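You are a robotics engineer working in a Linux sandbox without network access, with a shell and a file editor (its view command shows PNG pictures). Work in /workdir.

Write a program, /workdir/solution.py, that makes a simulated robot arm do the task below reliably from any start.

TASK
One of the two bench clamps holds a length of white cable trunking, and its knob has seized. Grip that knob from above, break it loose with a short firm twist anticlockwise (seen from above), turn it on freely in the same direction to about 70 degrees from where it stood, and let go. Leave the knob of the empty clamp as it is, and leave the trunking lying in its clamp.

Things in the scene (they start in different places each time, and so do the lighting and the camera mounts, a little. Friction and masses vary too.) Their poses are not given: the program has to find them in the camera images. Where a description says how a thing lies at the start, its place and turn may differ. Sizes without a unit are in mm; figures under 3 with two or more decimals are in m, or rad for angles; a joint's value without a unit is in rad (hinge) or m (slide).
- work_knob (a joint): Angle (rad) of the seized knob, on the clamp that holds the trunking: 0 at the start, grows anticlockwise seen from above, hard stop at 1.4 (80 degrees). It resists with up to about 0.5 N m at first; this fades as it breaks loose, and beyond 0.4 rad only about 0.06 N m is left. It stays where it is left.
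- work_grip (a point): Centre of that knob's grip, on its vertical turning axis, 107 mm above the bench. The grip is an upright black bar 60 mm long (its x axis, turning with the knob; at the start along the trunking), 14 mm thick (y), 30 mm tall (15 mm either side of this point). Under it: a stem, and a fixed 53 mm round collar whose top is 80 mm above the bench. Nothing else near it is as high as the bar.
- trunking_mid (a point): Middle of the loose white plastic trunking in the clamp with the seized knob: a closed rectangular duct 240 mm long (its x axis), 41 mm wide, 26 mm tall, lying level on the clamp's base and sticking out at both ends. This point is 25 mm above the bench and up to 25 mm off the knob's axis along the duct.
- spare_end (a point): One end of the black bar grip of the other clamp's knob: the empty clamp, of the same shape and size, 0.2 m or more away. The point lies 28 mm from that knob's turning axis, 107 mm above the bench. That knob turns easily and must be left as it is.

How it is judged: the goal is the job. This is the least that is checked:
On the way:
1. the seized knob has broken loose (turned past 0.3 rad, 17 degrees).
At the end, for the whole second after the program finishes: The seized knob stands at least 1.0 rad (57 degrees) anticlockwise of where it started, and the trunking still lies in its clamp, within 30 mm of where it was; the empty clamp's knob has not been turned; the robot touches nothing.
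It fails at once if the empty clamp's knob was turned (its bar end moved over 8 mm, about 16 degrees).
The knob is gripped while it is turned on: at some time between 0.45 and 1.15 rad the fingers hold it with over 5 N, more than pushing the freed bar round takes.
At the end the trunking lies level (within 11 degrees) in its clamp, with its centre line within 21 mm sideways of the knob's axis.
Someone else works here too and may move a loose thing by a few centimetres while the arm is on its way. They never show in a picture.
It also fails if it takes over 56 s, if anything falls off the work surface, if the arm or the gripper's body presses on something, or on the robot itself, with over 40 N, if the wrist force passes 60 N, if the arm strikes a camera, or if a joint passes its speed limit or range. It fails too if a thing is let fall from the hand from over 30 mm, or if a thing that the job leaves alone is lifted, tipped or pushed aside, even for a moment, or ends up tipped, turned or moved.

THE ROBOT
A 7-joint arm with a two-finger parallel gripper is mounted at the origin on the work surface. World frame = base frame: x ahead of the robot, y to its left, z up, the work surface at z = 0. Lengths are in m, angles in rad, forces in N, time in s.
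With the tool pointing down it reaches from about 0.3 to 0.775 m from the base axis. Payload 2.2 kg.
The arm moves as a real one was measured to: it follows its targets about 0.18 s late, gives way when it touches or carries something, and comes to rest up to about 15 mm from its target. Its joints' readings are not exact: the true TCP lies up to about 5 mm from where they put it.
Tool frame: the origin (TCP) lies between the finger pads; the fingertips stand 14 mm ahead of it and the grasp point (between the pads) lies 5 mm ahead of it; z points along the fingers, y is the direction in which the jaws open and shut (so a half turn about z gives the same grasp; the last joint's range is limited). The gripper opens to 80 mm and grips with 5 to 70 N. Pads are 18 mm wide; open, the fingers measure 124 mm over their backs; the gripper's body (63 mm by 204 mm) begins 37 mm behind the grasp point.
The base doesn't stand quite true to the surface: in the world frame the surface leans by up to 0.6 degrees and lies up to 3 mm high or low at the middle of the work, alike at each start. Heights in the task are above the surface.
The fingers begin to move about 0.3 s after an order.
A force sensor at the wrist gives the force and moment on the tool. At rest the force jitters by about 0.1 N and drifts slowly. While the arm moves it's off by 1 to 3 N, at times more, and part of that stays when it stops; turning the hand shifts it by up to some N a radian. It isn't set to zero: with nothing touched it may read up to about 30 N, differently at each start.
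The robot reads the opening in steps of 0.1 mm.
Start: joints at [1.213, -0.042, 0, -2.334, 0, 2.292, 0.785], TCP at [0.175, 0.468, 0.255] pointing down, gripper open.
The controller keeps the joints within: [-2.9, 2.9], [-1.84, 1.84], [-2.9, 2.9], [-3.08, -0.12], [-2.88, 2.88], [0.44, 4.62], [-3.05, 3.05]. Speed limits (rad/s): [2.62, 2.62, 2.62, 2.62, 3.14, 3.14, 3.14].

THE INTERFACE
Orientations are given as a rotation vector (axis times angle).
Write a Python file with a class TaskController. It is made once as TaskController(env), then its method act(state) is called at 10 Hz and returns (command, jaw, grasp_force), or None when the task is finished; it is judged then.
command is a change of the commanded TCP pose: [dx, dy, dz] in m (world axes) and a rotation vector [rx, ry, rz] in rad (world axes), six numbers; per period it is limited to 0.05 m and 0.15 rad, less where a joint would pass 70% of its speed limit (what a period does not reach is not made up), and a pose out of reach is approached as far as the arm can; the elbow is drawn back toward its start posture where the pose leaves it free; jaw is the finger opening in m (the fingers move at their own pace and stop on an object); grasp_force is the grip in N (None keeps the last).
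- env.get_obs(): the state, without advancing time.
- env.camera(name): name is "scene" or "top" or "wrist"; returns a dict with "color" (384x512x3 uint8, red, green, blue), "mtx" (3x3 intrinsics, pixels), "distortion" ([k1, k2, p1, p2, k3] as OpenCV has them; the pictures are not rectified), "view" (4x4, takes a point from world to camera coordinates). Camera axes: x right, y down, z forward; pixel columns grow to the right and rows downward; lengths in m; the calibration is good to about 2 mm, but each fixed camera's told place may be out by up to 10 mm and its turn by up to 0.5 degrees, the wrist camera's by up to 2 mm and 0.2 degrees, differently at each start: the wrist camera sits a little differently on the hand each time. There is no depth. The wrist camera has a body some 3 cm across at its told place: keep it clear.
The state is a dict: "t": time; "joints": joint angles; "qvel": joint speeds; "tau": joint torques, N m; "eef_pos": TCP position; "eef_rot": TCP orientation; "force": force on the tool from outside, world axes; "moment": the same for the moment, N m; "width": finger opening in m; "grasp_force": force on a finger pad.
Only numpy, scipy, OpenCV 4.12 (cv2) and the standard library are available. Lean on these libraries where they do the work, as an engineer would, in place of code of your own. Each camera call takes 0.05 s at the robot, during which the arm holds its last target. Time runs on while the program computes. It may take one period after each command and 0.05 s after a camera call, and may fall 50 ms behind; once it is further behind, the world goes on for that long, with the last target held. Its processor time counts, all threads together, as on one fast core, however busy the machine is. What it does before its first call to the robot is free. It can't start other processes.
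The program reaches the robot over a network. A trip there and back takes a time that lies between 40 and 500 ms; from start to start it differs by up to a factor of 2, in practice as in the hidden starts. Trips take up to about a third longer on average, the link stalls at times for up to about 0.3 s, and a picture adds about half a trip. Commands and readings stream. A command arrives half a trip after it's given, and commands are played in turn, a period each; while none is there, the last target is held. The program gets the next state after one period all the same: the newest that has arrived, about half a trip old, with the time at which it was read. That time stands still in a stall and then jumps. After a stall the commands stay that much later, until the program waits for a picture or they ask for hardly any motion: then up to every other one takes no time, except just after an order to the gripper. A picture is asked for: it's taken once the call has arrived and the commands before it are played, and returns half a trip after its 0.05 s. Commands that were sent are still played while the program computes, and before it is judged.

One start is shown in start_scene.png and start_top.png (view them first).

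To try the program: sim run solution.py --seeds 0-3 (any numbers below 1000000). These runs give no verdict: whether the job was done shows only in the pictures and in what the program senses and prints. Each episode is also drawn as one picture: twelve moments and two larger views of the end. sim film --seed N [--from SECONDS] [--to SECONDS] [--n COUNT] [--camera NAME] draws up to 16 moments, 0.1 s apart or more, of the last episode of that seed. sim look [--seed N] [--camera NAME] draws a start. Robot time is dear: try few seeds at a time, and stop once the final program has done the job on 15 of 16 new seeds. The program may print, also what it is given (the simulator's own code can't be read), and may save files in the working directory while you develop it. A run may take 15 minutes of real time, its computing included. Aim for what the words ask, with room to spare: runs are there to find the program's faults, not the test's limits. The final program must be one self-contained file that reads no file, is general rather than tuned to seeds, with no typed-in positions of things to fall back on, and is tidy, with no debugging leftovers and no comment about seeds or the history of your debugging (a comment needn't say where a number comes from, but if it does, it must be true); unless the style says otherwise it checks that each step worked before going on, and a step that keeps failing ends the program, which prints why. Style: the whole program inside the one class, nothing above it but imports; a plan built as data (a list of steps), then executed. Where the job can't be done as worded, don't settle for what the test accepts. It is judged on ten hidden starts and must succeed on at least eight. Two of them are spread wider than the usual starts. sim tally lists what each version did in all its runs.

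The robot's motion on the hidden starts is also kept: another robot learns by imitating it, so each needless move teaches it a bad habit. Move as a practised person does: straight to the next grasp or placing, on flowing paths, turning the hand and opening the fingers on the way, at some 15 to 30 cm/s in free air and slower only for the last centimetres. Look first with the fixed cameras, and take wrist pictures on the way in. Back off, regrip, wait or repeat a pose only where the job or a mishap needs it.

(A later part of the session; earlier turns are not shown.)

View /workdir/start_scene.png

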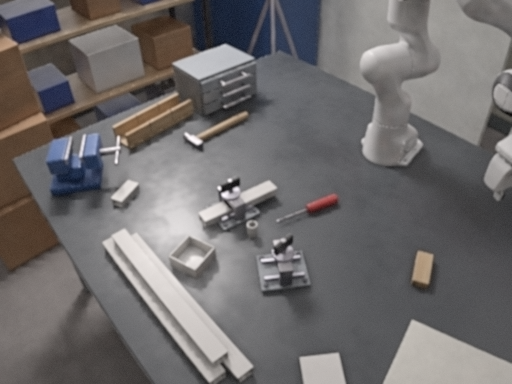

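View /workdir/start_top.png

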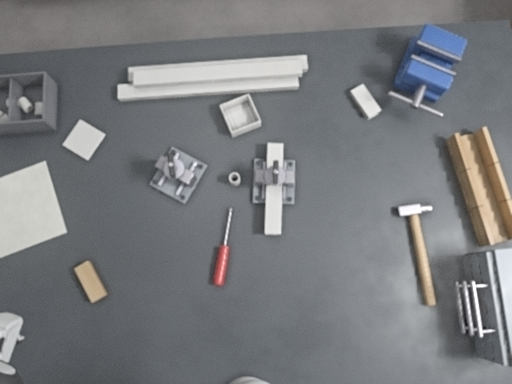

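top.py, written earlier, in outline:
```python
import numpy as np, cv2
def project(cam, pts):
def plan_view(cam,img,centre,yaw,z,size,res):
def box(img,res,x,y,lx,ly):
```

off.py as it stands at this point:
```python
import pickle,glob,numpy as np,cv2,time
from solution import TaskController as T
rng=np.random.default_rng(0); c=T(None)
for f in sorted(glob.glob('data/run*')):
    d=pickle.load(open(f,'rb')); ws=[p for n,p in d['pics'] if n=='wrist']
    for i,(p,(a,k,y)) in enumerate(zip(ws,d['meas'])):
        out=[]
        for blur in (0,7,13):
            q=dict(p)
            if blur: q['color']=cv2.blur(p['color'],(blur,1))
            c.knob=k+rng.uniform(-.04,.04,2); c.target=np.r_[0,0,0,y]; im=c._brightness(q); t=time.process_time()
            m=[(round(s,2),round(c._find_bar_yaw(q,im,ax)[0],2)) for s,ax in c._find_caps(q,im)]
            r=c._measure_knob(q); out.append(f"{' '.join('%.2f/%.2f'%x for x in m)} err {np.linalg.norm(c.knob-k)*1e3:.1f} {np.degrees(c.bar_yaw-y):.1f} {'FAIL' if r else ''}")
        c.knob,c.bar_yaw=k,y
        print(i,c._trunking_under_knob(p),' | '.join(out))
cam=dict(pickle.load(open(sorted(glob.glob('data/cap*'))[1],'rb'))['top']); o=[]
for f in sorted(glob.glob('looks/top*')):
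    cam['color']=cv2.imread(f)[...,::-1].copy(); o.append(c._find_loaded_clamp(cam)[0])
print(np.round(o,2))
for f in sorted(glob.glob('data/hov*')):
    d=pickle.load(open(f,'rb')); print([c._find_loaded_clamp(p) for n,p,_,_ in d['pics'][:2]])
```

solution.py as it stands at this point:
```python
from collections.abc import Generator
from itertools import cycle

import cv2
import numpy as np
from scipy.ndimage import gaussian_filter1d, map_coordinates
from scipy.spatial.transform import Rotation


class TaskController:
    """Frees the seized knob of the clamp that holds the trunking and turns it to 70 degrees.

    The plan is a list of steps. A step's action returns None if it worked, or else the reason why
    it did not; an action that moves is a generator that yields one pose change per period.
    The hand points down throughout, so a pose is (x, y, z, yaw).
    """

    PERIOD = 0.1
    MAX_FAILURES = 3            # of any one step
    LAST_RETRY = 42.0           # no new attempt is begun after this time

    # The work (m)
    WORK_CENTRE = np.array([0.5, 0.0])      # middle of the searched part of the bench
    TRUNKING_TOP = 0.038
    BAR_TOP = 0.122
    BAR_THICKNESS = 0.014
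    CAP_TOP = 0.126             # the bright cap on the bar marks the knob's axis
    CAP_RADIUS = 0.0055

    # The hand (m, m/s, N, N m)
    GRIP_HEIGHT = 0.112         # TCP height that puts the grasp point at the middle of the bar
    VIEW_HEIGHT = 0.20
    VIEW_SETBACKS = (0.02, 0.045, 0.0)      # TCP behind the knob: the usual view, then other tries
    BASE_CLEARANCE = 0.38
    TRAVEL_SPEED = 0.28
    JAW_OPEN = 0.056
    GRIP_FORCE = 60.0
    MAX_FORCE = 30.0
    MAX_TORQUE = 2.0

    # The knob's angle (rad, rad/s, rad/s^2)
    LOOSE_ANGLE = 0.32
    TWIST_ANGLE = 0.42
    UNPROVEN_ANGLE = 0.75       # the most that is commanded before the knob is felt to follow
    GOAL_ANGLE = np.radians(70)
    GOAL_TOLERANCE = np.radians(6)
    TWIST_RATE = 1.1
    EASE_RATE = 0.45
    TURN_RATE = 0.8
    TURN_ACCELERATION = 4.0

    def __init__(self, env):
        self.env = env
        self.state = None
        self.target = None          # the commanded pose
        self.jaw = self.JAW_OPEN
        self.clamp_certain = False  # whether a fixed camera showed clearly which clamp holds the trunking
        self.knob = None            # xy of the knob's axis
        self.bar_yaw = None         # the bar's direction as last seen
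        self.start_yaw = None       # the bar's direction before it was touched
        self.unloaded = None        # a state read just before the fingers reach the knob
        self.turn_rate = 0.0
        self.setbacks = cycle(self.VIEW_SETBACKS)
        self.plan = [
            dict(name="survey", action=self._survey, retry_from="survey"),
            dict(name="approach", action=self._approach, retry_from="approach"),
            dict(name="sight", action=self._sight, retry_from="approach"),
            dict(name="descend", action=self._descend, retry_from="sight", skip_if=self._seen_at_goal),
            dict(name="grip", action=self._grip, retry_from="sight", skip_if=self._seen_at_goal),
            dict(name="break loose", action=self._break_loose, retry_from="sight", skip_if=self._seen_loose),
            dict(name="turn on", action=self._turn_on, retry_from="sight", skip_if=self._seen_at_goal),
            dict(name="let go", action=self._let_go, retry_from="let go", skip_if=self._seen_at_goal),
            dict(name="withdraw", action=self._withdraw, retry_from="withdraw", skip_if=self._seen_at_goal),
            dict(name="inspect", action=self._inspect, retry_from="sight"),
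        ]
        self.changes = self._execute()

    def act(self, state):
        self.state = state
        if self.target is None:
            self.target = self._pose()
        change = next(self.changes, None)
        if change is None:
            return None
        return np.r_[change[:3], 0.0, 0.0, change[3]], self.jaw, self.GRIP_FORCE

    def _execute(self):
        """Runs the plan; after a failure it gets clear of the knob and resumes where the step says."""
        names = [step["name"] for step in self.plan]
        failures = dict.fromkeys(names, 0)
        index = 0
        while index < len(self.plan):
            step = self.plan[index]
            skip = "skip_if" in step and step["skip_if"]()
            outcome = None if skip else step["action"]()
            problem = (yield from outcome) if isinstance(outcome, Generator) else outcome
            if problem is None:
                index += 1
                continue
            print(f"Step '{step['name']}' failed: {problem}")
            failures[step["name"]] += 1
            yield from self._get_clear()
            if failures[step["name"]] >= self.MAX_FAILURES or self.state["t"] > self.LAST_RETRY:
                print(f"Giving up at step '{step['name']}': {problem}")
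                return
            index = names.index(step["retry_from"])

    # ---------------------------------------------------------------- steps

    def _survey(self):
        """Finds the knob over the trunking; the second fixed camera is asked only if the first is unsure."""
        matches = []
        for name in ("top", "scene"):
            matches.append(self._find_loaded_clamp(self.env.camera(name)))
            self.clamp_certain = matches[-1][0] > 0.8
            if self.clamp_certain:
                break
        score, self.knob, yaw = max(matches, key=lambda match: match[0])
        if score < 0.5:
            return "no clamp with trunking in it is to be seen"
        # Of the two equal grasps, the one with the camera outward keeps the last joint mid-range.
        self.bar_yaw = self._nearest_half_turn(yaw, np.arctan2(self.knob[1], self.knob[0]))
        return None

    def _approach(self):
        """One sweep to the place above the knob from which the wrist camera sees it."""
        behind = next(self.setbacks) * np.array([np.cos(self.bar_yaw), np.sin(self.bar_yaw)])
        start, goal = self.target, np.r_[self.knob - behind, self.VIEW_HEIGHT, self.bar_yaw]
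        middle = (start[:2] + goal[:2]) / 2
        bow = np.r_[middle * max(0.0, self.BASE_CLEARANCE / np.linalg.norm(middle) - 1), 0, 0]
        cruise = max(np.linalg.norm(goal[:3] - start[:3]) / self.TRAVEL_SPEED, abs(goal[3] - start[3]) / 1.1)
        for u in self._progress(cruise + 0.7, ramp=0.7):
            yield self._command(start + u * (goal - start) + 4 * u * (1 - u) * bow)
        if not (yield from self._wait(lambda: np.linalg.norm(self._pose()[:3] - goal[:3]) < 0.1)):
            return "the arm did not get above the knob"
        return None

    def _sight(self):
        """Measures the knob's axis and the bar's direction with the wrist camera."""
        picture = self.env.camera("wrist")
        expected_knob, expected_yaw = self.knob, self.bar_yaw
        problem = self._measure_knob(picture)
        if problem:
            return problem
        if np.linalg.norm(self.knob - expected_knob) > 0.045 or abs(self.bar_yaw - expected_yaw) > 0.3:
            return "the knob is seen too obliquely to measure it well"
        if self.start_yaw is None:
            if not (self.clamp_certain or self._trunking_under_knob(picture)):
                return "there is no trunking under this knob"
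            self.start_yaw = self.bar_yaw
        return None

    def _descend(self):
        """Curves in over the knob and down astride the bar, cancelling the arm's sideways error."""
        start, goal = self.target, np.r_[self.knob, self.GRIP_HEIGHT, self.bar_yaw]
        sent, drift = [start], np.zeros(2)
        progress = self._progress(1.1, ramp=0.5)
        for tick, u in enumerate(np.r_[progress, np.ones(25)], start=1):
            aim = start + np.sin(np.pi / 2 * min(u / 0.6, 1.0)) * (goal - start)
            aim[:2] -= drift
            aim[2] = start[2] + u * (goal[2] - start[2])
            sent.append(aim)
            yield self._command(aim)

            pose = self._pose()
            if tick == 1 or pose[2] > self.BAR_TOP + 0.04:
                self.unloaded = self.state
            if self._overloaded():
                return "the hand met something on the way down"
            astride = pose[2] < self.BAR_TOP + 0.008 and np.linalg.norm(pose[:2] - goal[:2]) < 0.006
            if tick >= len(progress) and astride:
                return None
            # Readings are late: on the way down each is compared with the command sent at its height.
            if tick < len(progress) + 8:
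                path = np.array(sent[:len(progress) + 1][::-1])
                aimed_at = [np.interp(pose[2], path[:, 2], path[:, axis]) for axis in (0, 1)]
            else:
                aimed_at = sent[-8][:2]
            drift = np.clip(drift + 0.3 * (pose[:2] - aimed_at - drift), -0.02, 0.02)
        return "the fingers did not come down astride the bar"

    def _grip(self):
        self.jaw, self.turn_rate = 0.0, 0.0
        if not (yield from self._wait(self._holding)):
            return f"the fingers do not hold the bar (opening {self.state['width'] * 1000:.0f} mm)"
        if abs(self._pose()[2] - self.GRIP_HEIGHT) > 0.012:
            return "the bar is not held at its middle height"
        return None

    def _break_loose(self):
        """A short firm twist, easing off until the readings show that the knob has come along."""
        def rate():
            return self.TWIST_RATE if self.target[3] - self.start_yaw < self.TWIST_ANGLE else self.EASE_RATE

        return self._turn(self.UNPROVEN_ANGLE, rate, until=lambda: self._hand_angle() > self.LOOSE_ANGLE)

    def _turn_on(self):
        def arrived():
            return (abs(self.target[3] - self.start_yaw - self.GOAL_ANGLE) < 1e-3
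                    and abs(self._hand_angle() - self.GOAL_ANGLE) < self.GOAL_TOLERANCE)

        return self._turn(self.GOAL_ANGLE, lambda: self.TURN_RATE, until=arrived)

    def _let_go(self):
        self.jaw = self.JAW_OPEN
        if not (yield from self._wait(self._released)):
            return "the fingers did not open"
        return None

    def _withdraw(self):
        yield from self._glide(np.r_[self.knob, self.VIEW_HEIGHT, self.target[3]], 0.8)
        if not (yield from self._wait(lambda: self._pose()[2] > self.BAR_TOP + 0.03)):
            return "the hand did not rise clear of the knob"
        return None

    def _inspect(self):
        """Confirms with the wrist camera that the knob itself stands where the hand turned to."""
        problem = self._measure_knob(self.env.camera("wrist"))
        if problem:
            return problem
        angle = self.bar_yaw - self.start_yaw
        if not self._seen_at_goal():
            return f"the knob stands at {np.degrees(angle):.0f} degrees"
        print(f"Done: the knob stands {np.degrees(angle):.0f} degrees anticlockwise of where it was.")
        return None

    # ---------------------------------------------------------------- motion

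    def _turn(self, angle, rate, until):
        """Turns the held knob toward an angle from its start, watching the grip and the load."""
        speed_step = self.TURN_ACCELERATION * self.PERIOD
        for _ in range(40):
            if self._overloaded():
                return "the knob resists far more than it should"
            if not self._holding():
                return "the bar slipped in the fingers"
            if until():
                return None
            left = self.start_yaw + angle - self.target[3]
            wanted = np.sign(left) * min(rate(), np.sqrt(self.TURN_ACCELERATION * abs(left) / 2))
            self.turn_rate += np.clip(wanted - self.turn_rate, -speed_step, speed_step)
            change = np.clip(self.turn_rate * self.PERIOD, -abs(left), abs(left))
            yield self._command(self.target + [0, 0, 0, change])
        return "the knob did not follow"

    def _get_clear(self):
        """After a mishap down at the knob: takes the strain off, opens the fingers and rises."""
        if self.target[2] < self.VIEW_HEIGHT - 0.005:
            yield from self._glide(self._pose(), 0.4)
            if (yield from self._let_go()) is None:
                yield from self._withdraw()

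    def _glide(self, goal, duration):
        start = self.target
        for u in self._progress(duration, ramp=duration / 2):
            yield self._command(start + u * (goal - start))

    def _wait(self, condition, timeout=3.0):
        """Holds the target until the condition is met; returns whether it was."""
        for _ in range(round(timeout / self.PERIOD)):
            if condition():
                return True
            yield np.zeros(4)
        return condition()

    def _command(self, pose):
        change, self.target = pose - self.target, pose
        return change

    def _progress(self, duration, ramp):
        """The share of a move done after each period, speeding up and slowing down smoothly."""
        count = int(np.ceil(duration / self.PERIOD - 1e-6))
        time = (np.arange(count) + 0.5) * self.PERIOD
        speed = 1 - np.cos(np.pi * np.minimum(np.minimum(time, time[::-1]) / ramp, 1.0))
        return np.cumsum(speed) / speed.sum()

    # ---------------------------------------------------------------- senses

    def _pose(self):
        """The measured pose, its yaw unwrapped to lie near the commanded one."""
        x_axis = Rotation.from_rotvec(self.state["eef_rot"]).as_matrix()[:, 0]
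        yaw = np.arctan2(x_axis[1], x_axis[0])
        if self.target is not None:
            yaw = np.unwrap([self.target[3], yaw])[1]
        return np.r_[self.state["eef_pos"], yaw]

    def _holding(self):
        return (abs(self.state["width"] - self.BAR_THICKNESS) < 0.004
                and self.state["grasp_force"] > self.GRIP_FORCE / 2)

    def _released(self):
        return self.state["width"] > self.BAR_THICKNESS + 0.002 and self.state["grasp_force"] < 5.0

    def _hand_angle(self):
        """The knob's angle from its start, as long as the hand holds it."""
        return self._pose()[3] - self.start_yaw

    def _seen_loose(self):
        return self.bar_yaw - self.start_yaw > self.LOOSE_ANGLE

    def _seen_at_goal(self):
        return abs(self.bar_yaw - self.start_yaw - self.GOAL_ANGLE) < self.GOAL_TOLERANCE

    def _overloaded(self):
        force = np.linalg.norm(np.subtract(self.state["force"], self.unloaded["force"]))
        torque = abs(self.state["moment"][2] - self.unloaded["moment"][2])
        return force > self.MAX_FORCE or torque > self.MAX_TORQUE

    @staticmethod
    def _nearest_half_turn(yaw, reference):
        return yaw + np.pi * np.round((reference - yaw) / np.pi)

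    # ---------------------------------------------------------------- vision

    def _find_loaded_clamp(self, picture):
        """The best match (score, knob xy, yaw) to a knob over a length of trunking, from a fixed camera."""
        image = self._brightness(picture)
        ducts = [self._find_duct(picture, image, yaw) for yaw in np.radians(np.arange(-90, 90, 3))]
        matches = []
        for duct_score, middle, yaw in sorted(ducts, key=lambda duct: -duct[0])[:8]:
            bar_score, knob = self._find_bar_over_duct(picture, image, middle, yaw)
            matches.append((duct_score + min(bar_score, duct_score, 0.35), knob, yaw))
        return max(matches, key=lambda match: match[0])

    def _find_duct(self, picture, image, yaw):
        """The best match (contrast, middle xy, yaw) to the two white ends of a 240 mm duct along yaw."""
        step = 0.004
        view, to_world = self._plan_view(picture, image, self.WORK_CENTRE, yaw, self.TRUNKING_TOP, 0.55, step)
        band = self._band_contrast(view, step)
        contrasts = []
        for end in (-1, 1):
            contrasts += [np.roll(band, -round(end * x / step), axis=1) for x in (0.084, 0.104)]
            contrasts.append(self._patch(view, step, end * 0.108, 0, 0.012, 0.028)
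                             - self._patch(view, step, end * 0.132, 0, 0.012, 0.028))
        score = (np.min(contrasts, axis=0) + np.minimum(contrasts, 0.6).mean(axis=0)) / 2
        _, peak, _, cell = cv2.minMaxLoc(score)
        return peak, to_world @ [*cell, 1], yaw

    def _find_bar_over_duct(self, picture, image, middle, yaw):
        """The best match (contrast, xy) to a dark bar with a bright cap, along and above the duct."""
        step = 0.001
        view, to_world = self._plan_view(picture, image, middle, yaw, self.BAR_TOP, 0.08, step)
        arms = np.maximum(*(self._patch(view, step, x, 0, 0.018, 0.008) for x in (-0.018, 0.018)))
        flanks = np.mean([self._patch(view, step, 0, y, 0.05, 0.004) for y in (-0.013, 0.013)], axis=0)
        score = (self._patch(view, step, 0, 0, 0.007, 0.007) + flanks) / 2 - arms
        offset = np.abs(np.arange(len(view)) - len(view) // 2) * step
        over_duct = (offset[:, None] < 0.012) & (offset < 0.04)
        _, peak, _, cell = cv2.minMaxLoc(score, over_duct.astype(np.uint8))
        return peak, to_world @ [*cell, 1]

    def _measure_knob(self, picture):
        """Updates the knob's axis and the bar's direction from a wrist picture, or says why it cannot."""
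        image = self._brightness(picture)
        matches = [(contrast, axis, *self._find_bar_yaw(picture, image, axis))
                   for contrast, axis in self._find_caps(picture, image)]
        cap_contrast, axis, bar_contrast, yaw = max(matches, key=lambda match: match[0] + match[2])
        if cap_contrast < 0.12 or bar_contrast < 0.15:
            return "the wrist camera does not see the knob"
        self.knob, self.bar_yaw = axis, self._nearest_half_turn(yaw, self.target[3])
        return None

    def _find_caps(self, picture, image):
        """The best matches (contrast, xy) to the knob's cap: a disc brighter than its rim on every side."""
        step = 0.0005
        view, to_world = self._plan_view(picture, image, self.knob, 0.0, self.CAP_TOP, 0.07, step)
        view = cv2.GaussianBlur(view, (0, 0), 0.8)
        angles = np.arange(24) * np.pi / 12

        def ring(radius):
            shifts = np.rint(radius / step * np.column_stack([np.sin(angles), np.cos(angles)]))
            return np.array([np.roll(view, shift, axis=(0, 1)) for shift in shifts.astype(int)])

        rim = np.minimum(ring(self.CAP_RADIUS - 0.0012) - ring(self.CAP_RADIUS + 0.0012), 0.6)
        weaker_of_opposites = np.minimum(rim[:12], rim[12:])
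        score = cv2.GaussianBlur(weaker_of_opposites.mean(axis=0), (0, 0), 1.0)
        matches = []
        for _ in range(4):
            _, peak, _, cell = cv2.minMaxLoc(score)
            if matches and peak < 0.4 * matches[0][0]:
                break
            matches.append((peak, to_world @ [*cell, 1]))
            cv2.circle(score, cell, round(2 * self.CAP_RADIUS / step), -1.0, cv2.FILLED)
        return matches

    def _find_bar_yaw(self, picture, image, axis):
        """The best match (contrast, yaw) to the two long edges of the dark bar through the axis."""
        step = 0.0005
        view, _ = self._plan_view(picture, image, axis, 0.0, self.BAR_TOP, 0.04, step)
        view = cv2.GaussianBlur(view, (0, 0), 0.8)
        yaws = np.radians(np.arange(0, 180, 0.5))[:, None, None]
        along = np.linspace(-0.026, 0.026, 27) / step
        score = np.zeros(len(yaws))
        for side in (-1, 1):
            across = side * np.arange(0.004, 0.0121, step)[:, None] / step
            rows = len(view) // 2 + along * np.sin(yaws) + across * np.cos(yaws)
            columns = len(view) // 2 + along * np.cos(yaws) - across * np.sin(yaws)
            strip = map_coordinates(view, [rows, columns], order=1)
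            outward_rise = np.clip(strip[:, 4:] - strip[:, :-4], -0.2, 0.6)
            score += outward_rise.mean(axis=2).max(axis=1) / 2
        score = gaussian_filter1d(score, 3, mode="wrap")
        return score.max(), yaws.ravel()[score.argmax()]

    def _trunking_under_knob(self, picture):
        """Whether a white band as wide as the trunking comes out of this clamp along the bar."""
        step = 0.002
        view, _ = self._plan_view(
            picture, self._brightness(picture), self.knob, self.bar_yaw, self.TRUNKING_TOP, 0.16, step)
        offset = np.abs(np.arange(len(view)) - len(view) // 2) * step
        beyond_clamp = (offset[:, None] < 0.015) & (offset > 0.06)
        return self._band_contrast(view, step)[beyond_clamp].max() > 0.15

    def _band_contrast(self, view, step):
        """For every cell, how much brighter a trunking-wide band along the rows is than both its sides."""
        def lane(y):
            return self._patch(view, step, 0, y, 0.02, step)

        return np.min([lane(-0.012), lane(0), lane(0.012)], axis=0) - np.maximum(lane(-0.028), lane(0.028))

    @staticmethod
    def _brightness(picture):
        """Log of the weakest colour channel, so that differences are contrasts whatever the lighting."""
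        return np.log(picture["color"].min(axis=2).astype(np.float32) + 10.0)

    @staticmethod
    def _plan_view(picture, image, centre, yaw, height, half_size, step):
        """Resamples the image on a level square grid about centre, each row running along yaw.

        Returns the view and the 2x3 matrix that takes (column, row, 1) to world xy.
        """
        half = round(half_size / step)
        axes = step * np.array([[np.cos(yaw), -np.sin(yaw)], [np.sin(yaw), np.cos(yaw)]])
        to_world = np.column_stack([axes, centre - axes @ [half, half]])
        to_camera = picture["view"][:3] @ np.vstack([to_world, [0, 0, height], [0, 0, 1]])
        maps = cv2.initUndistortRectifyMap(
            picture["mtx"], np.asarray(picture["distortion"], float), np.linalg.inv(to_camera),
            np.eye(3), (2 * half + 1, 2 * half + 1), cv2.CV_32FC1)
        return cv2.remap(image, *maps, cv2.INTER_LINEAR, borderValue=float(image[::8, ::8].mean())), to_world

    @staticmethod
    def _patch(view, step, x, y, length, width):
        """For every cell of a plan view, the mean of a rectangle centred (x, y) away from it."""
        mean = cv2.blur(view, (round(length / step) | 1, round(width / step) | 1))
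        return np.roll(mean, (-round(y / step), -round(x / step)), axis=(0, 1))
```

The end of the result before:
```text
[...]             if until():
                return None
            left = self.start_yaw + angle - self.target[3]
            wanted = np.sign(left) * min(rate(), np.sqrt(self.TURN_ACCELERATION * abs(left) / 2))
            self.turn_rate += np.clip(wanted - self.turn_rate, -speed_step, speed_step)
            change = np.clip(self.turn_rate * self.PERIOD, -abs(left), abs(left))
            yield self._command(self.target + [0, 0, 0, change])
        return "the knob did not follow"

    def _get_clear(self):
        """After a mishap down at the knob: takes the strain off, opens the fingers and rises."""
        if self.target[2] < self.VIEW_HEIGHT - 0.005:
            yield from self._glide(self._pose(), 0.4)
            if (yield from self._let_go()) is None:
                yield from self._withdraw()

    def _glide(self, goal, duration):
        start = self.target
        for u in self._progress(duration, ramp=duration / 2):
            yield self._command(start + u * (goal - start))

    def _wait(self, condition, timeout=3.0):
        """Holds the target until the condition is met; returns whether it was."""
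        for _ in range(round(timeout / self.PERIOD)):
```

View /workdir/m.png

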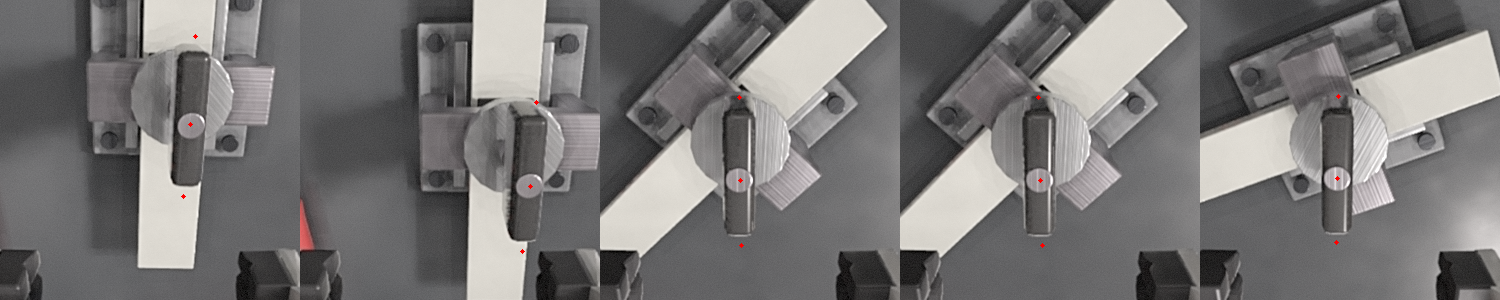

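```bash
cd /workdir; sim run solution.py --seeds 1000-1003; sim run solution.py --seeds 1004-1007
```

```text
seed 1000: ran (13.13 s, 0.1 s of it while the program computed)
  peaks (forces smoothed over 0.04 s; joint_speed as a share of its limit): {'wrist_N': 12.32, 'joint_speed': 0.28}
  printed:
    Done: the knob stands 69 degrees anticlockwise of where it was.
seed 1001: ran (12.62 s, 0.12 s of it while the program computed)
  peaks (forces smoothed over 0.04 s; joint_speed as a share of its limit): {'wrist_N': 10.08, 'joint_speed': 0.28}
  printed:
    Done: the knob stands 68 degrees anticlockwise of where it was.
seed 1002: ran (13.74 s, 0.18 s of it while the program computed)
  peaks (forces smoothed over 0.04 s; joint_speed as a share of its limit): {'wrist_N': 11.63, 'joint_speed': 0.28}
  printed:
    Done: the knob stands 68 degrees anticlockwise of where it was.
seed 1003: ran (11.26 s, 0.31 s of it while the program computed)
  peaks (forces smoothed over 0.04 s; joint_speed as a share of its limit): {'wrist_N': 6.57, 'joint_speed': 0.28}
  printed:
    Done: the knob stands 70 degrees anticlockwise of where it was.
seed 1000 drawn, picture: /workdir/pics/film_14_1000.png
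seed 1001 drawn, picture: /workdir/pics/film_14_1001.png
seed 1002 drawn, picture: /workdir/pics/film_14_1002.png
seed 1003 drawn, picture: /workdir/pics/film_14_1003.png
4 run
seed 1004: ran (11.35 s, 0.18 s of it while the program computed)
  peaks (forces smoothed over 0.04 s; joint_speed as a share of its limit): {'wrist_N': 9.14, 'joint_speed': 0.28}
  printed:
    Done: the knob stands 68 degrees anticlockwise of where it was.
seed 1005: ran (11.5 s, 0.28 s of it while the program computed)
  peaks (forces smoothed over 0.04 s; joint_speed as a share of its limit): {'wrist_N': 13.63, 'joint_speed': 0.31}
  printed:
    Done: the knob stands 69 degrees anticlockwise of where it was.
seed 1006: ran (13.17 s, 0.24 s of it while the program computed)
  peaks (forces smoothed over 0.04 s; joint_speed as a share of its limit): {'wrist_N': 12.51, 'joint_speed': 0.28}
  printed:
    Done: the knob stands 69 degrees anticlockwise of where it was.
seed 1007: ran (12.84 s, 0.22 s of it while the program computed)
  peaks (forces smoothed over 0.04 s; joint_speed as a share of its limit): {'wrist_N': 12.67, 'joint_speed': 0.29}
  printed:
    Done: the knob stands 69 degrees anticlockwise of where it was.
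seed 1004 drawn, picture: /workdir/pics/film_18_1004.png
seed 1005 drawn, picture: /workdir/pics/film_18_1005.png
seed 1006 drawn, picture: /workdir/pics/film_18_1006.png
seed 1007 drawn, picture: /workdir/pics/film_18_1007.png
4 run
```

```bash
cd /workdir; cat > ends.py <<'E'
import sys,glob,cv2,numpy as np
t=[]
for s in range(int(sys.argv[1]),int(sys.argv[2])+1):
    im=cv2.imread(sorted(glob.glob(f'pics/film_*_{s}.png'))[-1])[675:]
    im=cv2.resize(im,None,fx=.75,fy=.75,interpolation=cv2.INTER_AREA); cv2.putText(im,str(s),(380,20),0,.6,(0,255,255),2); t.append(im)
cv2.imwrite('m.png',np.vstack([np.hstack(t[i:i+2]) for i in range(0,len(t),2)]))
E
python3 ends.py 1000 1007
```

View /workdir/m.png

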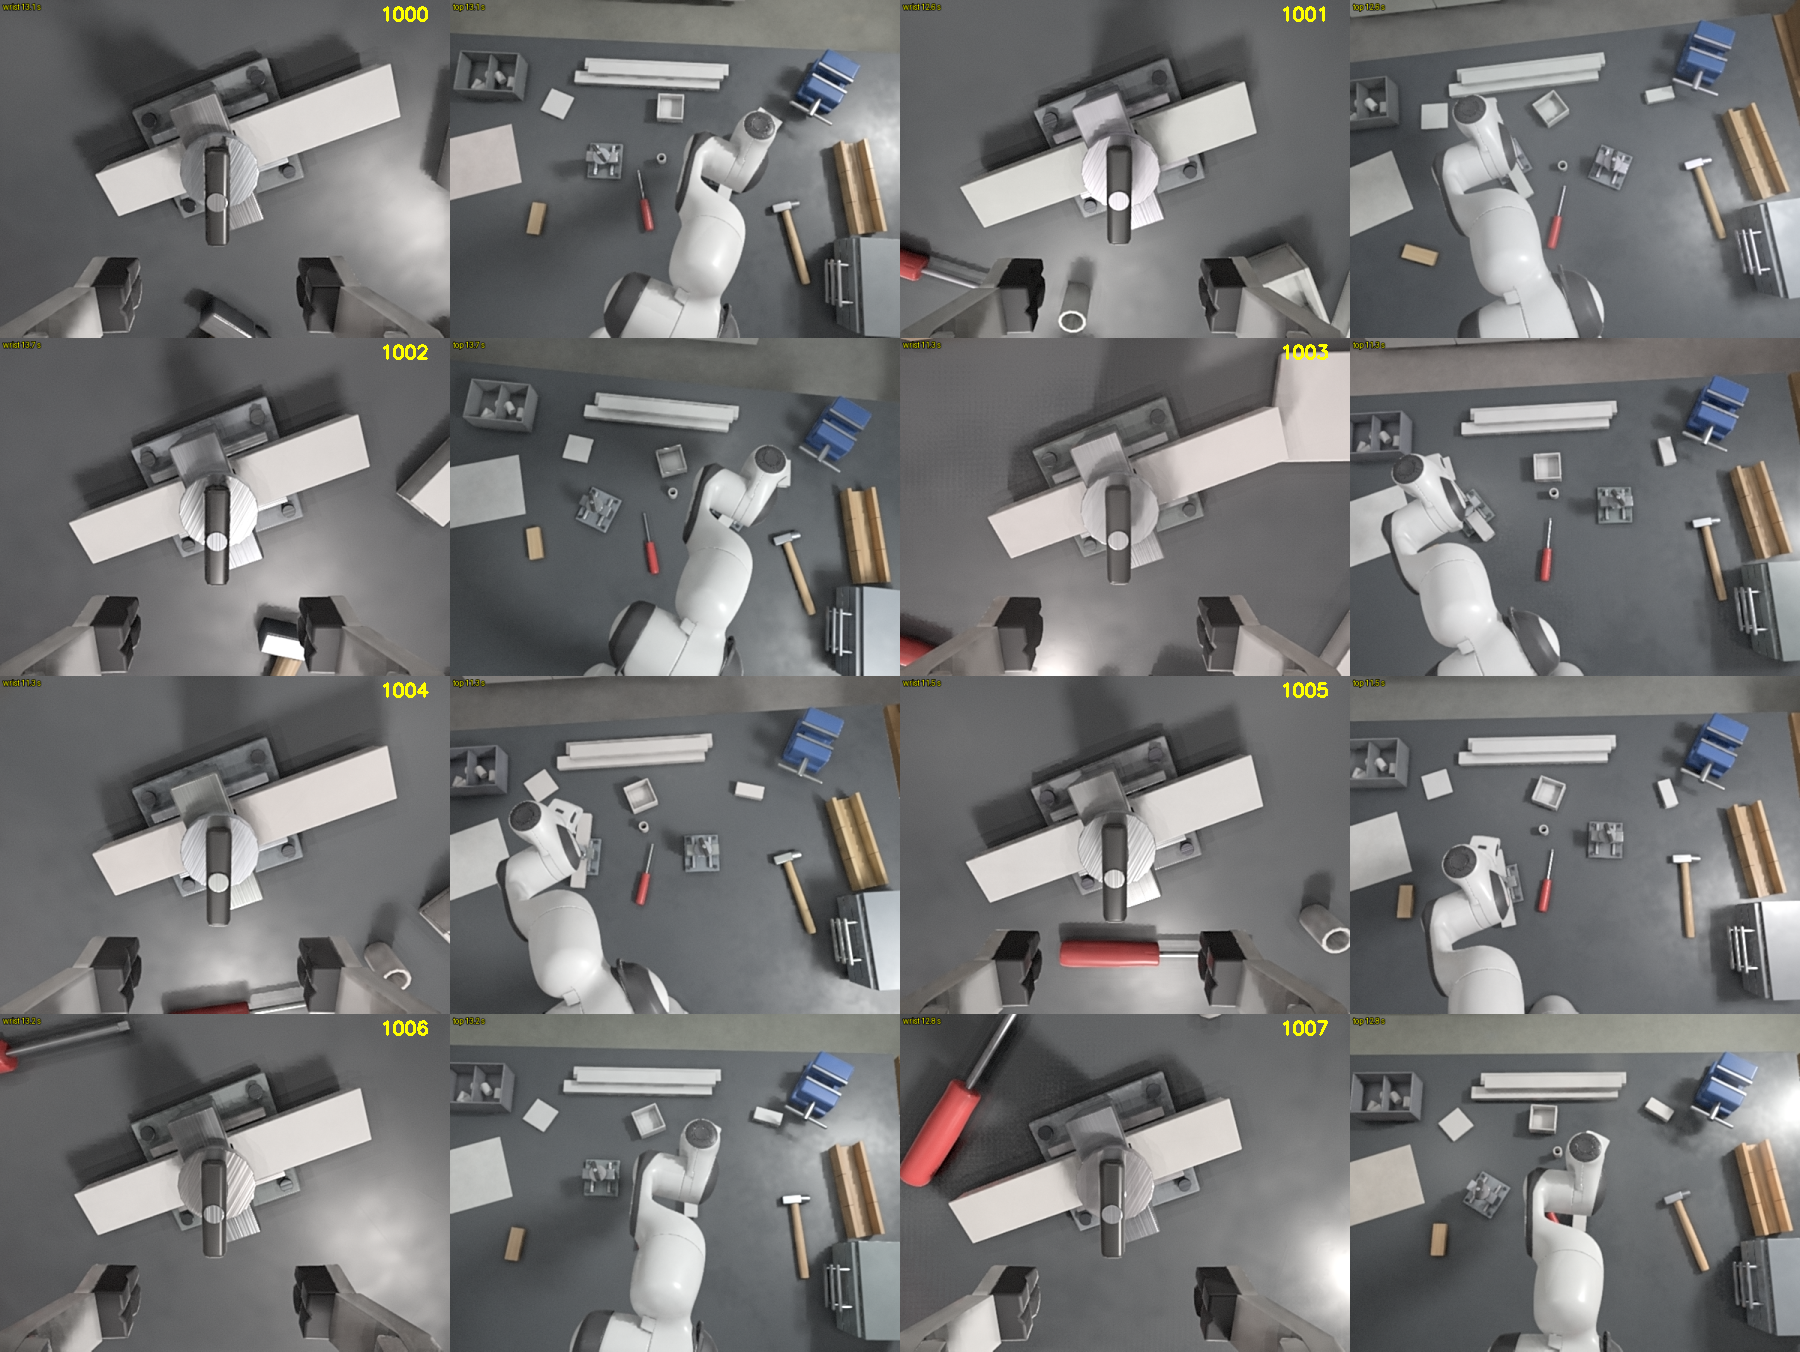

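```bash
cd /workdir; for s in 1003 1005 1000 1002; do p=$(sim look --seed $s --camera top | awk '{print $2}'); cp $p looks/top_$s.png; done
cat > stress.py <<'E'
import pickle,glob,numpy as np,cv2,sys,importlib
from top import project
from multiprocessing import Pool
cv2.setNumThreads(1)
import solution
T=importlib.import_module(sys.argv[1]).TaskController
cam0=dict(pickle.load(open(sorted(glob.glob('data/cap*'))[1],'rb'))['top'])
truth=pickle.load(open('truth.pkl','rb')) if glob.glob('truth.pkl') else {}
def job(f):
    c=T(None); rng=np.random.default_rng(len(f)+sum(map(ord,f))); cam=dict(cam0); im0=cv2.imread(f)[...,::-1].copy(); cam['color']=im0
    if f not in truth:
        s,k,y=solution.TaskController(None)._find_loaded_clamp(cam); tr=(k,y,c._find_duct(cam,c._brightness(cam),y)[1])
    else: tr=truth[f]
    k,y,mid=tr; u=np.array([np.cos(y),np.sin(y)]); n=np.array([-u[1],u[0]]); out=[]
    duct=np.zeros(im0.shape[:2],np.uint8); cv2.fillConvexPoly(duct,np.rint(project(cam,[[*(mid+a*.12*u+b*.0205*n),.038] for a,b in((1,1),(1,-1),(-1,-1),(-1,1))])).astype(np.int32),1)
    kp=project(cam,[[*k,.1]])[0]; cv2.circle(duct,tuple(np.rint(kp).astype(int)),24,1,-1)
    for mode in ('clean','lid','paper','glare','gone'):
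        im=im0.astype(np.float32); e=rng.choice([-1,1])
        if mode in('lid','paper'):
            h=.042 if mode=='lid' else .11; ctr=mid+e*u*(.12+h-rng.uniform(0,.03))+n*rng.uniform(-.6,.6)*h; a=rng.uniform(0,6.3)
            m=np.zeros_like(duct); cv2.fillConvexPoly(m,np.rint(project(cam,[[*(ctr+1.41*h*np.array([np.cos(a+i*np.pi/2),np.sin(a+i*np.pi/2)])),.01] for i in range(4)])).astype(np.int32),1)
            m=cv2.GaussianBlur((m*(1-duct)).astype(np.float32),(0,0),.8)[...,None]; im=im*(1-m)+m*np.percentile(im0[duct>0],80)
        if mode=='glare':
            g=project(cam,[[*(mid+rng.uniform(-.12,.12,2)),0]])[0]; yy,xx=np.mgrid[:384,:512]
            m=(np.exp(-((xx-g[0])**2+(yy-g[1])**2)/2/45**2)*.8*(1-cv2.GaussianBlur(duct.astype(np.float32),(0,0),.8)))[...,None]; im=im*(1-m)+m*235
        if mode=='gone':
            im=cv2.inpaint(im0,cv2.dilate(duct,np.ones((9,9))),3,cv2.INPAINT_TELEA)
        cam['color']=np.clip(im,0,255).astype(np.uint8); s,k2,y2=c._find_loaded_clamp(cam)
        out.append((s,np.linalg.norm(k2-k)<.015 and abs(np.sin(y2-y))<.15))
    return f,tr,out
if __name__=='__main__':
    R=Pool(4).map(job,sorted(glob.glob('looks/top*')))
    if not truth: pickle.dump({f:t for f,t,o in R},open('truth.pkl','wb'))
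    for i,m in enumerate(('clean','lid','paper','glare','gone')):
        print(m,' '.join('%.2f%s'%(o[i][0],'' if o[i][1] else 'X') for f,t,o in R))
E
python3 stress.py solution
```

```text
clean 1.01 1.01 1.01 0.63 1.03 0.98 1.01 0.96 0.96 0.99 0.99 0.94 1.01 0.99 0.96 0.96 1.01 1.01 0.99 0.97 1.02 0.96 0.99 0.98 1.03 1.02 0.96 0.89 0.99 0.93 1.05 1.03 0.97 1.01
lid 0.63 0.45 0.73 0.41 0.59 0.75 0.64 0.51 0.86 0.41 0.60 0.60X 0.59 0.73 0.58 0.74 0.59 0.77 0.70X 0.56 0.56X 0.64X 0.63 0.74 0.80 0.64 0.74 0.44 0.41X 0.45X 0.56 0.57 0.70 0.79
paper 0.64 1.00 0.48 0.43 0.53 0.54X 0.52 0.62 0.48 0.30 0.54 0.93 0.59 0.64 0.48 0.54 0.48 0.54X 0.68X 0.55 1.02 0.65X 0.64 0.80 0.49 0.69 0.41 0.45 0.89 0.82 0.45 0.59 0.71 0.36
glare 0.45 0.55 0.51 0.29X 0.53 0.53X 0.78 0.39 0.45 0.52 0.53 0.56X 0.61 0.53 0.53 0.48 0.46 0.53X 0.66X 0.43 0.57X 0.65X 0.36 0.56 0.46 0.48 0.51 0.49 0.41X 0.45 0.44 0.63 0.48 0.62
gone 0.34X 0.31X 0.34X 0.29X 0.31X 0.54X 0.30X 0.31X 0.32X 0.29X 0.28X 0.60X 0.35X 0.29X 0.30X 0.34X 0.42X 0.54X 0.70X 0.29X 0.56X 0.64X 0.30X 0.47X 0.32X 0.34X 0.32X 0.34X 0.41X 0.29X 0.30X 0.41X 0.45X 0.29X
```

```bash
cd /workdir; cp solution.py v1.py; python3 - <<'E'
s=open('solution.py').read()
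def sub(a,b,new):
    global s
    i=s.index(a); j=s.index(b,i); s=s[:i]+new+s[j:]
sub("    def _find_loaded_clamp","    def _find_bar_over_duct",'''    def _find_loaded_clamp(self, picture):
        """The best match (score 0 to 1, knob xy, yaw) to a knob over trunking, from a fixed camera."""
        image = self._brightness(picture)
        ducts = [duct for yaw in np.radians(np.arange(-90, 90, 3))
                 for duct in self._find_ducts(picture, image, yaw)]
        matches = []
        for duct_score, middle, yaw in sorted(ducts, key=lambda duct: -duct[0])[:40]:
            bar_contrast, knob = self._find_bar_over_duct(picture, image, middle, yaw)
            matches.append((duct_score * np.clip(bar_contrast / 0.35, 0, 1), knob, yaw))
        return max(matches, key=lambda match: match[0])

    def _find_ducts(self, picture, image, yaw):
        """The best matches (score 0 to 1, middle xy, yaw) to the ends of a white 240 mm duct along yaw.

        Both ends must be white, but part of the outline may be lost in glare or against other white things.
        """
        step = 0.004
        view, to_world = self._plan_view(picture, image, self.WORK_CENTRE, yaw, self.TRUNKING_TOP, 0.55, step)
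        inside, sides = self._band(view, step)
        whites, edges = [], []
        for end in (-1, 1):
            for shift in (-round(end * x / step) for x in (0.08, 0.104)):
                whites.append(np.roll(inside, shift, axis=1))
                edges += [np.roll(inside - side, shift, axis=1) for side in sides]
            edges.append(whites[-1] - self._patch(view, step, end * 0.132, 0, 0.012, 0.028))
        whiteness = np.clip((np.min(whites, axis=0) - np.median(image[::8, ::8])) / 0.35, 0, 1)
        score = whiteness * np.sqrt(np.clip(edges, 0, 0.5) / 0.5).mean(axis=0)
        return [(peak, to_world @ [*cell, 1], yaw) for peak, cell in self._peaks(score, 4, 0.05 / step)]

''')
sub("        matches = []\n        for _ in range(4):","    def _find_bar_yaw",'''        peaks = self._peaks(score, 4, 2 * self.CAP_RADIUS / step)
        return [(peak, to_world @ [*cell, 1]) for peak, cell in peaks]

''')
sub("        return self._band_contrast(view, step)[beyond","    @staticmethod\n    def _brightness",'''        inside, sides = self._band(view, step)
        return (inside - np.max(sides, axis=0))[beyond_clamp].max() > 0.15

    def _band(self, view, step):
        """For every cell, the least brightness in a trunking-wide band along the row, and that of its sides."""
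        def lane(y):
            return self._patch(view, step, 0, y, 0.02, step)

        return np.min([lane(-0.012), lane(0), lane(0.012)], axis=0), (lane(-0.028), lane(0.028))

    @staticmethod
    def _peaks(score, count, spacing):
        """The highest (value, cell) of a score map and up to count - 1 serious rivals, spacing cells apart."""
        score, peaks = score.copy(), []
        while len(peaks) < count:
            _, peak, _, cell = cv2.minMaxLoc(score)
            if peaks and peak <= 0.4 * peaks[0][0]:
                break
            peaks.append((peak, cell))
            cv2.circle(score, cell, round(spacing), -1.0, cv2.FILLED)
        return peaks

''')
open('solution.py','w').write(s)
E
time python3 stress.py solution; python3 off.py
```

```text
clean 1.00 1.00 1.00 0.95 1.00 1.00 1.00 1.00 1.00 1.00 1.00 1.00 1.00 1.00 1.00 1.00 1.00 1.00 1.00 1.00 1.00 1.00 1.00 1.00 1.00 1.00 1.00 1.00 1.00 1.00 1.00 1.00 1.00 1.00
lid 0.92 0.89 0.97 0.87 0.94 0.98 0.95 0.91 1.00 0.85 0.94 0.84 0.93 0.96 0.94 0.97 0.94 0.98 0.93 0.94 0.89 0.93 0.92 0.97 0.98 0.95 0.97 0.87 0.83 0.88 0.93 0.94 0.96 0.98
paper 0.94 1.00 0.91 0.86 0.93 0.74 0.92 0.92 0.89 0.74 0.90 1.00 0.93 0.89 0.89 0.93 0.87 0.92 0.90 0.89 1.00 0.92 0.93 0.98 0.89 0.96 0.85 0.88 1.00 0.98 0.85 0.94 0.97 0.83
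glare 0.73 0.82 0.84 0.77 0.83 0.71 0.96 0.84 0.83 0.84 0.84 0.82 0.84 0.81 0.86 0.78 0.81 0.81 0.88 0.81 0.85 0.78 0.71 0.84 0.84 0.82 0.87 0.87 0.72 0.82 0.75 0.90 0.82 0.85
gone 0.55X 0.67X 0.55X 0.57X 0.58X 0.46X 0.54X 0.36X 0.64X 0.51X 0.59X 0.38X 0.57X 0.58X 0.62X 0.68X 0.84X 0.60X 0.59X 0.57X 0.60X 0.47X 0.50X 0.58X 0.76X 0.61X 0.59X 0.68X 0.59X 0.40X 0.58X 0.86X 0.35X 0.43X
0 True 0.44/0.55 err 0.4 0.0  | 0.38/0.45 0.24/0.10 0.19/0.07 err 0.3 -0.5  | 0.28/0.26 0.27/0.11 0.16/0.15 err 0.1 0.5 
1 True 0.46/0.53 err 0.1 0.0  | 0.39/0.35 err 0.3 0.0  | 0.29/0.17 0.16/0.25 0.12/0.02 err 1.0 0.5 
0 True 0.38/0.42 err 0.2 0.0  | 0.33/0.27 0.14/0.06 err 0.1 -0.5  | 0.23/0.14 0.13/0.07 err 29.2 -0.5 FAIL
1 False 0.33/0.39 err 0.2 0.0  | 0.30/0.29 err 0.2 0.0  | 0.25/0.15 0.13/0.03 0.12/0.10 err 18.0 0.0 FAIL
0 True 0.26/0.40 0.12/0.15 0.11/0.13 err 0.4 0.0  | 0.24/0.30 0.13/0.10 0.13/0.11 0.10/0.17 err 0.3 0.5  | 0.23/0.19 0.14/0.07 0.11/0.09 0.10/0.10 err 1.0 0.0 
1 True 0.43/0.59 err 0.1 0.0  | 0.39/0.53 err 0.3 -0.5  | 0.30/0.28 0.23/0.11 err 0.6 -0.5 
0 True 0.46/0.52 err 0.4 0.0  | 0.40/0.38 0.24/0.12 0.17/0.10 err 0.5 0.0  | 0.31/0.23 0.30/0.12 0.20/0.12 0.16/0.14 err 0.3 0.5 
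1 True 0.39/0.54 0.22/0.17 err 0.1 0.0  | 0.30/0.33 0.17/0.12 0.13/0.18 err 0.3 0.0  | 0.24/0.16 0.16/0.05 0.11/0.11 err 0.9 0.5 
0 True 0.27/0.46 0.23/0.10 0.21/0.22 0.14/0.06 err 0.5 0.0  | 0.23/0.38 0.11/0.06 0.10/0.12 0.09/0.04 err 0.2 0.0  | 0.19/0.20 0.14/0.12 0.11/0.11 0.09/0.08 err 0.7 0.0 
1 True 0.28/0.42 0.20/0.08 0.18/0.07 err 0.4 0.0  | 0.28/0.35 0.20/0.06 0.18/0.06 0.12/0.09 err 0.3 0.0  | 0.25/0.20 0.17/0.05 0.15/0.06 0.11/0.07 err 0.3 2.0 
2 True 0.28/0.40 0.12/0.18 err 0.4 0.0  | 0.23/0.23 0.15/0.15 0.13/0.11 0.11/0.10 err 0.5 0.5  | 0.19/0.12 0.11/0.12 0.08/0.11 0.08/0.10 err 21.2 0.5 FAIL
3 False 0.25/0.39 0.14/0.16 0.12/0.18 0.11/0.09 err 0.1 0.0  | 0.20/0.23 0.16/0.05 0.12/0.08 0.11/0.16 err 0.5 0.5  | 0.18/0.13 0.13/0.12 0.08/0.10 0.08/0.07 err 35.7 0.5 FAIL
4 False 0.44/0.53 err 0.3 0.0  | 0.37/0.36 0.17/0.21 err 0.0 0.5  | 0.27/0.17 0.16/0.20 err 1.1 0.0 
[1.   1.   1.   0.95 1.   1.   1.   1.   1.   1.   1.   1.   1.   1.
 1.   1.   1.   1.   1.   1.   1.   1.   1.   1.   1.   1.   1.   1.
 1.   1.   1.   1.   1.   1.  ]
[(np.float64(1.0), array([ 0.4076717 , -0.10050117]), np.float64(0.6806784082777885)), (np.float64(0.6593857407569885), array([ 0.72381845, -0.46065855]), np.float64(-1.413716694115407))]
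[(np.float64(1.0), array([0.44281357, 0.24633049]), np.float64(-0.05235987755982989)), (np.float64(1.0), array([0.46946255, 0.23892565]), np.float64(-0.05235987755982989))]
[(np.float64(1.0), array([0.497, 0.271]), np.float64(0.0)), (np.float64(1.0), array([0.487, 0.282]), np.float64(0.0))]

real	0m17.409s
user	0m56.002s
sys	0m8.511s
```

```bash
cd /workdir; sed -i "s|        out.append((s,np|        if mode=='gone' and len(sys.argv)>2:\n            t,_=c._plan_view(cam,cam['color'][...,::-1].copy(),k2,y2,.08,.15,.001); t=t[60:240].copy(); cv2.putText(t,'%.2f %s'%(s,k2.round(2)),(5,15),0,.5,(0,0,255),1); cv2.imwrite('data/fp_'+f[10:],t)\n        out.append((s,np|" stress.py; python3 stress.py solution d >/dev/null; python3 -c "
import cv2,glob,numpy as np
t=[cv2.imread(f) for f in sorted(glob.glob('data/fp_*'))]; t+=[t[0]*0]*2
cv2.imwrite('m.png',np.vstack([np.hstack(t[i:i+6]) for i in range(0,36,6)]))"
```

View /workdir/m.png

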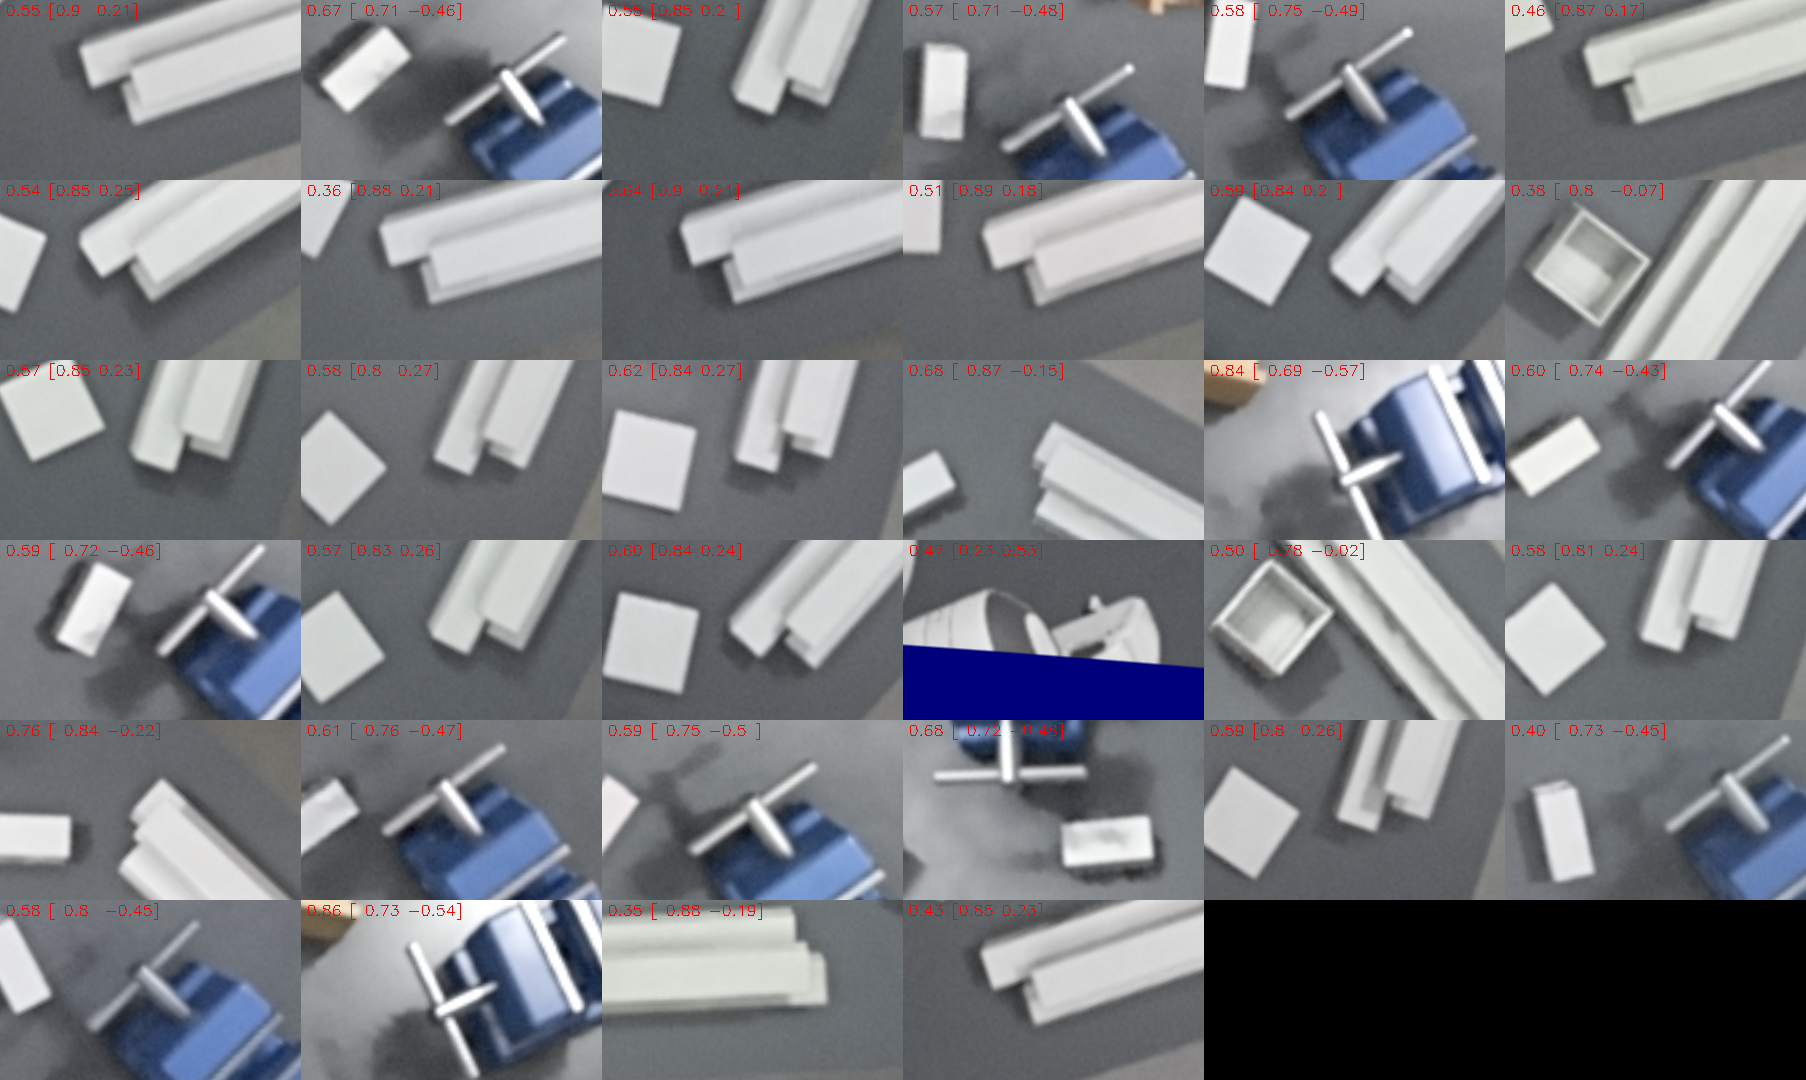

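```bash
cd /workdir; python3 - <<'E'
s=open('solution.py').read()
def rep(a,b):
    global s
    assert s.count(a)==1,a
    s=s.replace(a,b)
rep('''        score = whiteness * np.sqrt(np.clip(edges, 0, 0.5) / 0.5).mean(axis=0)
''','''        base_column, base_row = np.linalg.solve(to_world[:, :2], -to_world[:, 2])
        cells = np.arange(len(view))
        radius = step * np.hypot(cells - base_column, cells[:, None] - base_row)
        in_reach = (radius > self.REACH[0]) & (radius < self.REACH[1])
        score = in_reach * whiteness * np.sqrt(np.clip(edges, 0, 0.75) / 0.75).mean(axis=0)
''')
rep('''    TRUNKING_TOP = 0.038
''','''    REACH = (0.27, 0.80)        # from the base axis to the trunking's middle
    TRUNKING_TOP = 0.038
''')
rep("matches[-1][0] > 0.8","matches[-1][0] > 0.7")
rep("if score < 0.5:","if score < 0.4:")
open('solution.py','w').write(s)
E
python3 stress.py solution d;  python3 off.py | tail -7; python3 -c "
import pickle,glob,time,numpy as np,cv2
cv2.setNumThreads(1)
from solution import TaskController as T
from v1 import TaskController as O
for f in sorted(glob.glob('data/run*')):
    d=pickle.load(open(f,'rb'))
    for n,p in d['pics']:
        if n!='wrist':
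            t=time.process_time(); r=T(None)._find_loaded_clamp(p); t1=time.process_time(); O(None)._find_loaded_clamp(p); print(n,round(r[0],2),((r[1]-d['meas'][0][1])*1e3).round(),round(np.degrees(r[2]-d['y0'])),round(t1-t,2),round(time.process_time()-t1,2))
"
```

```text
clean 1.00 1.00 1.00 0.91 1.00 0.99 0.99 0.97 0.98 0.98 0.99 0.96 1.00 0.99 0.98 0.98 1.00 1.00 0.99 0.98 1.00 0.98 0.99 0.98 1.00 1.00 0.98 0.95 0.97 0.94 1.00 1.00 0.98 1.00
lid 0.85 0.85 0.94 0.81 0.93 0.90 0.92 0.89 0.94 0.78 0.87 0.78 0.87 0.91 0.90 0.92 0.93 0.94 0.86 0.87 0.82 0.89 0.82 0.90 0.95 0.91 0.94 0.82 0.76 0.80 0.92 0.89 0.89 0.94
paper 0.90 0.99 0.85 0.80 0.89 0.69 0.89 0.84 0.85 0.66 0.83 0.96 0.87 0.78 0.83 0.90 0.81 0.90 0.84 0.83 1.00 0.87 0.84 0.94 0.85 0.91 0.80 0.84 0.94 0.92 0.78 0.90 0.92 0.78
glare 0.59 0.73 0.71 0.64 0.72 0.59 0.80 0.70 0.68 0.70 0.72 0.69 0.75 0.72 0.76 0.64 0.70 0.71 0.78 0.68 0.76 0.65 0.63 0.75 0.71 0.71 0.76 0.74 0.60 0.71 0.65 0.81 0.72 0.76
gone 0.53X 0.42X 0.20X 0.28X 0.13X 0.08X 0.22X 0.31X 0.27X 0.20X 0.23X 0.37X 0.38X 0.18X 0.14X 0.51X 0.31X 0.23X 0.40X 0.25X 0.29X 0.43X 0.37X 0.28X 0.22X 0.16X 0.31X 0.15X 0.34X 0.09X 0.19X 0.50X 0.28X 0.17X
4 False 0.44/0.53 err 0.3 0.0  | 0.37/0.36 0.17/0.21 err 0.0 0.5  | 0.27/0.17 0.16/0.20 err 1.1 0.0 
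[1.   1.   1.   0.91 1.   0.99 0.99 0.97 0.98 0.98 0.99 0.96 1.   0.99
 0.98 0.98 1.   1.   0.99 0.98 1.   0.98 0.99 0.98 1.   1.   0.98 0.95
 0.97 0.94 1.   1.   0.98 1.  ]
[(np.float64(0.9868345260620117), array([ 0.4076717 , -0.10050117]), np.float64(0.6806784082777885)), (np.float64(0.5215542253551219), array([ 0.40406754, -0.12655814]), np.float64(0.6283185307179586))]
[(np.float64(0.9889300465583801), array([0.44281357, 0.24633049]), np.float64(-0.05235987755982989)), (np.float64(0.9527002573013306), array([0.46946255, 0.23892565]), np.float64(-0.05235987755982989))]
[(np.float64(0.9611145257949829), array([0.49685422, 0.27020567]), np.float64(0.05235987755982989)), (np.float64(0.9754735827445984), array([0.487, 0.282]), np.float64(0.0))]
top 0.99 [6. 3.] 0 0.6 0.29
top 0.99 [-9. 16.] 0 0.52 0.29
top 0.99 [-5. 18.] 1 0.51 0.18
top 1.0 [ 1. 10.] 0 0.53 0.28
top 0.99 [-2. -3.] 2 0.52 0.17
scene 0.58 [13. 18.] 5 0.51 0.17
```

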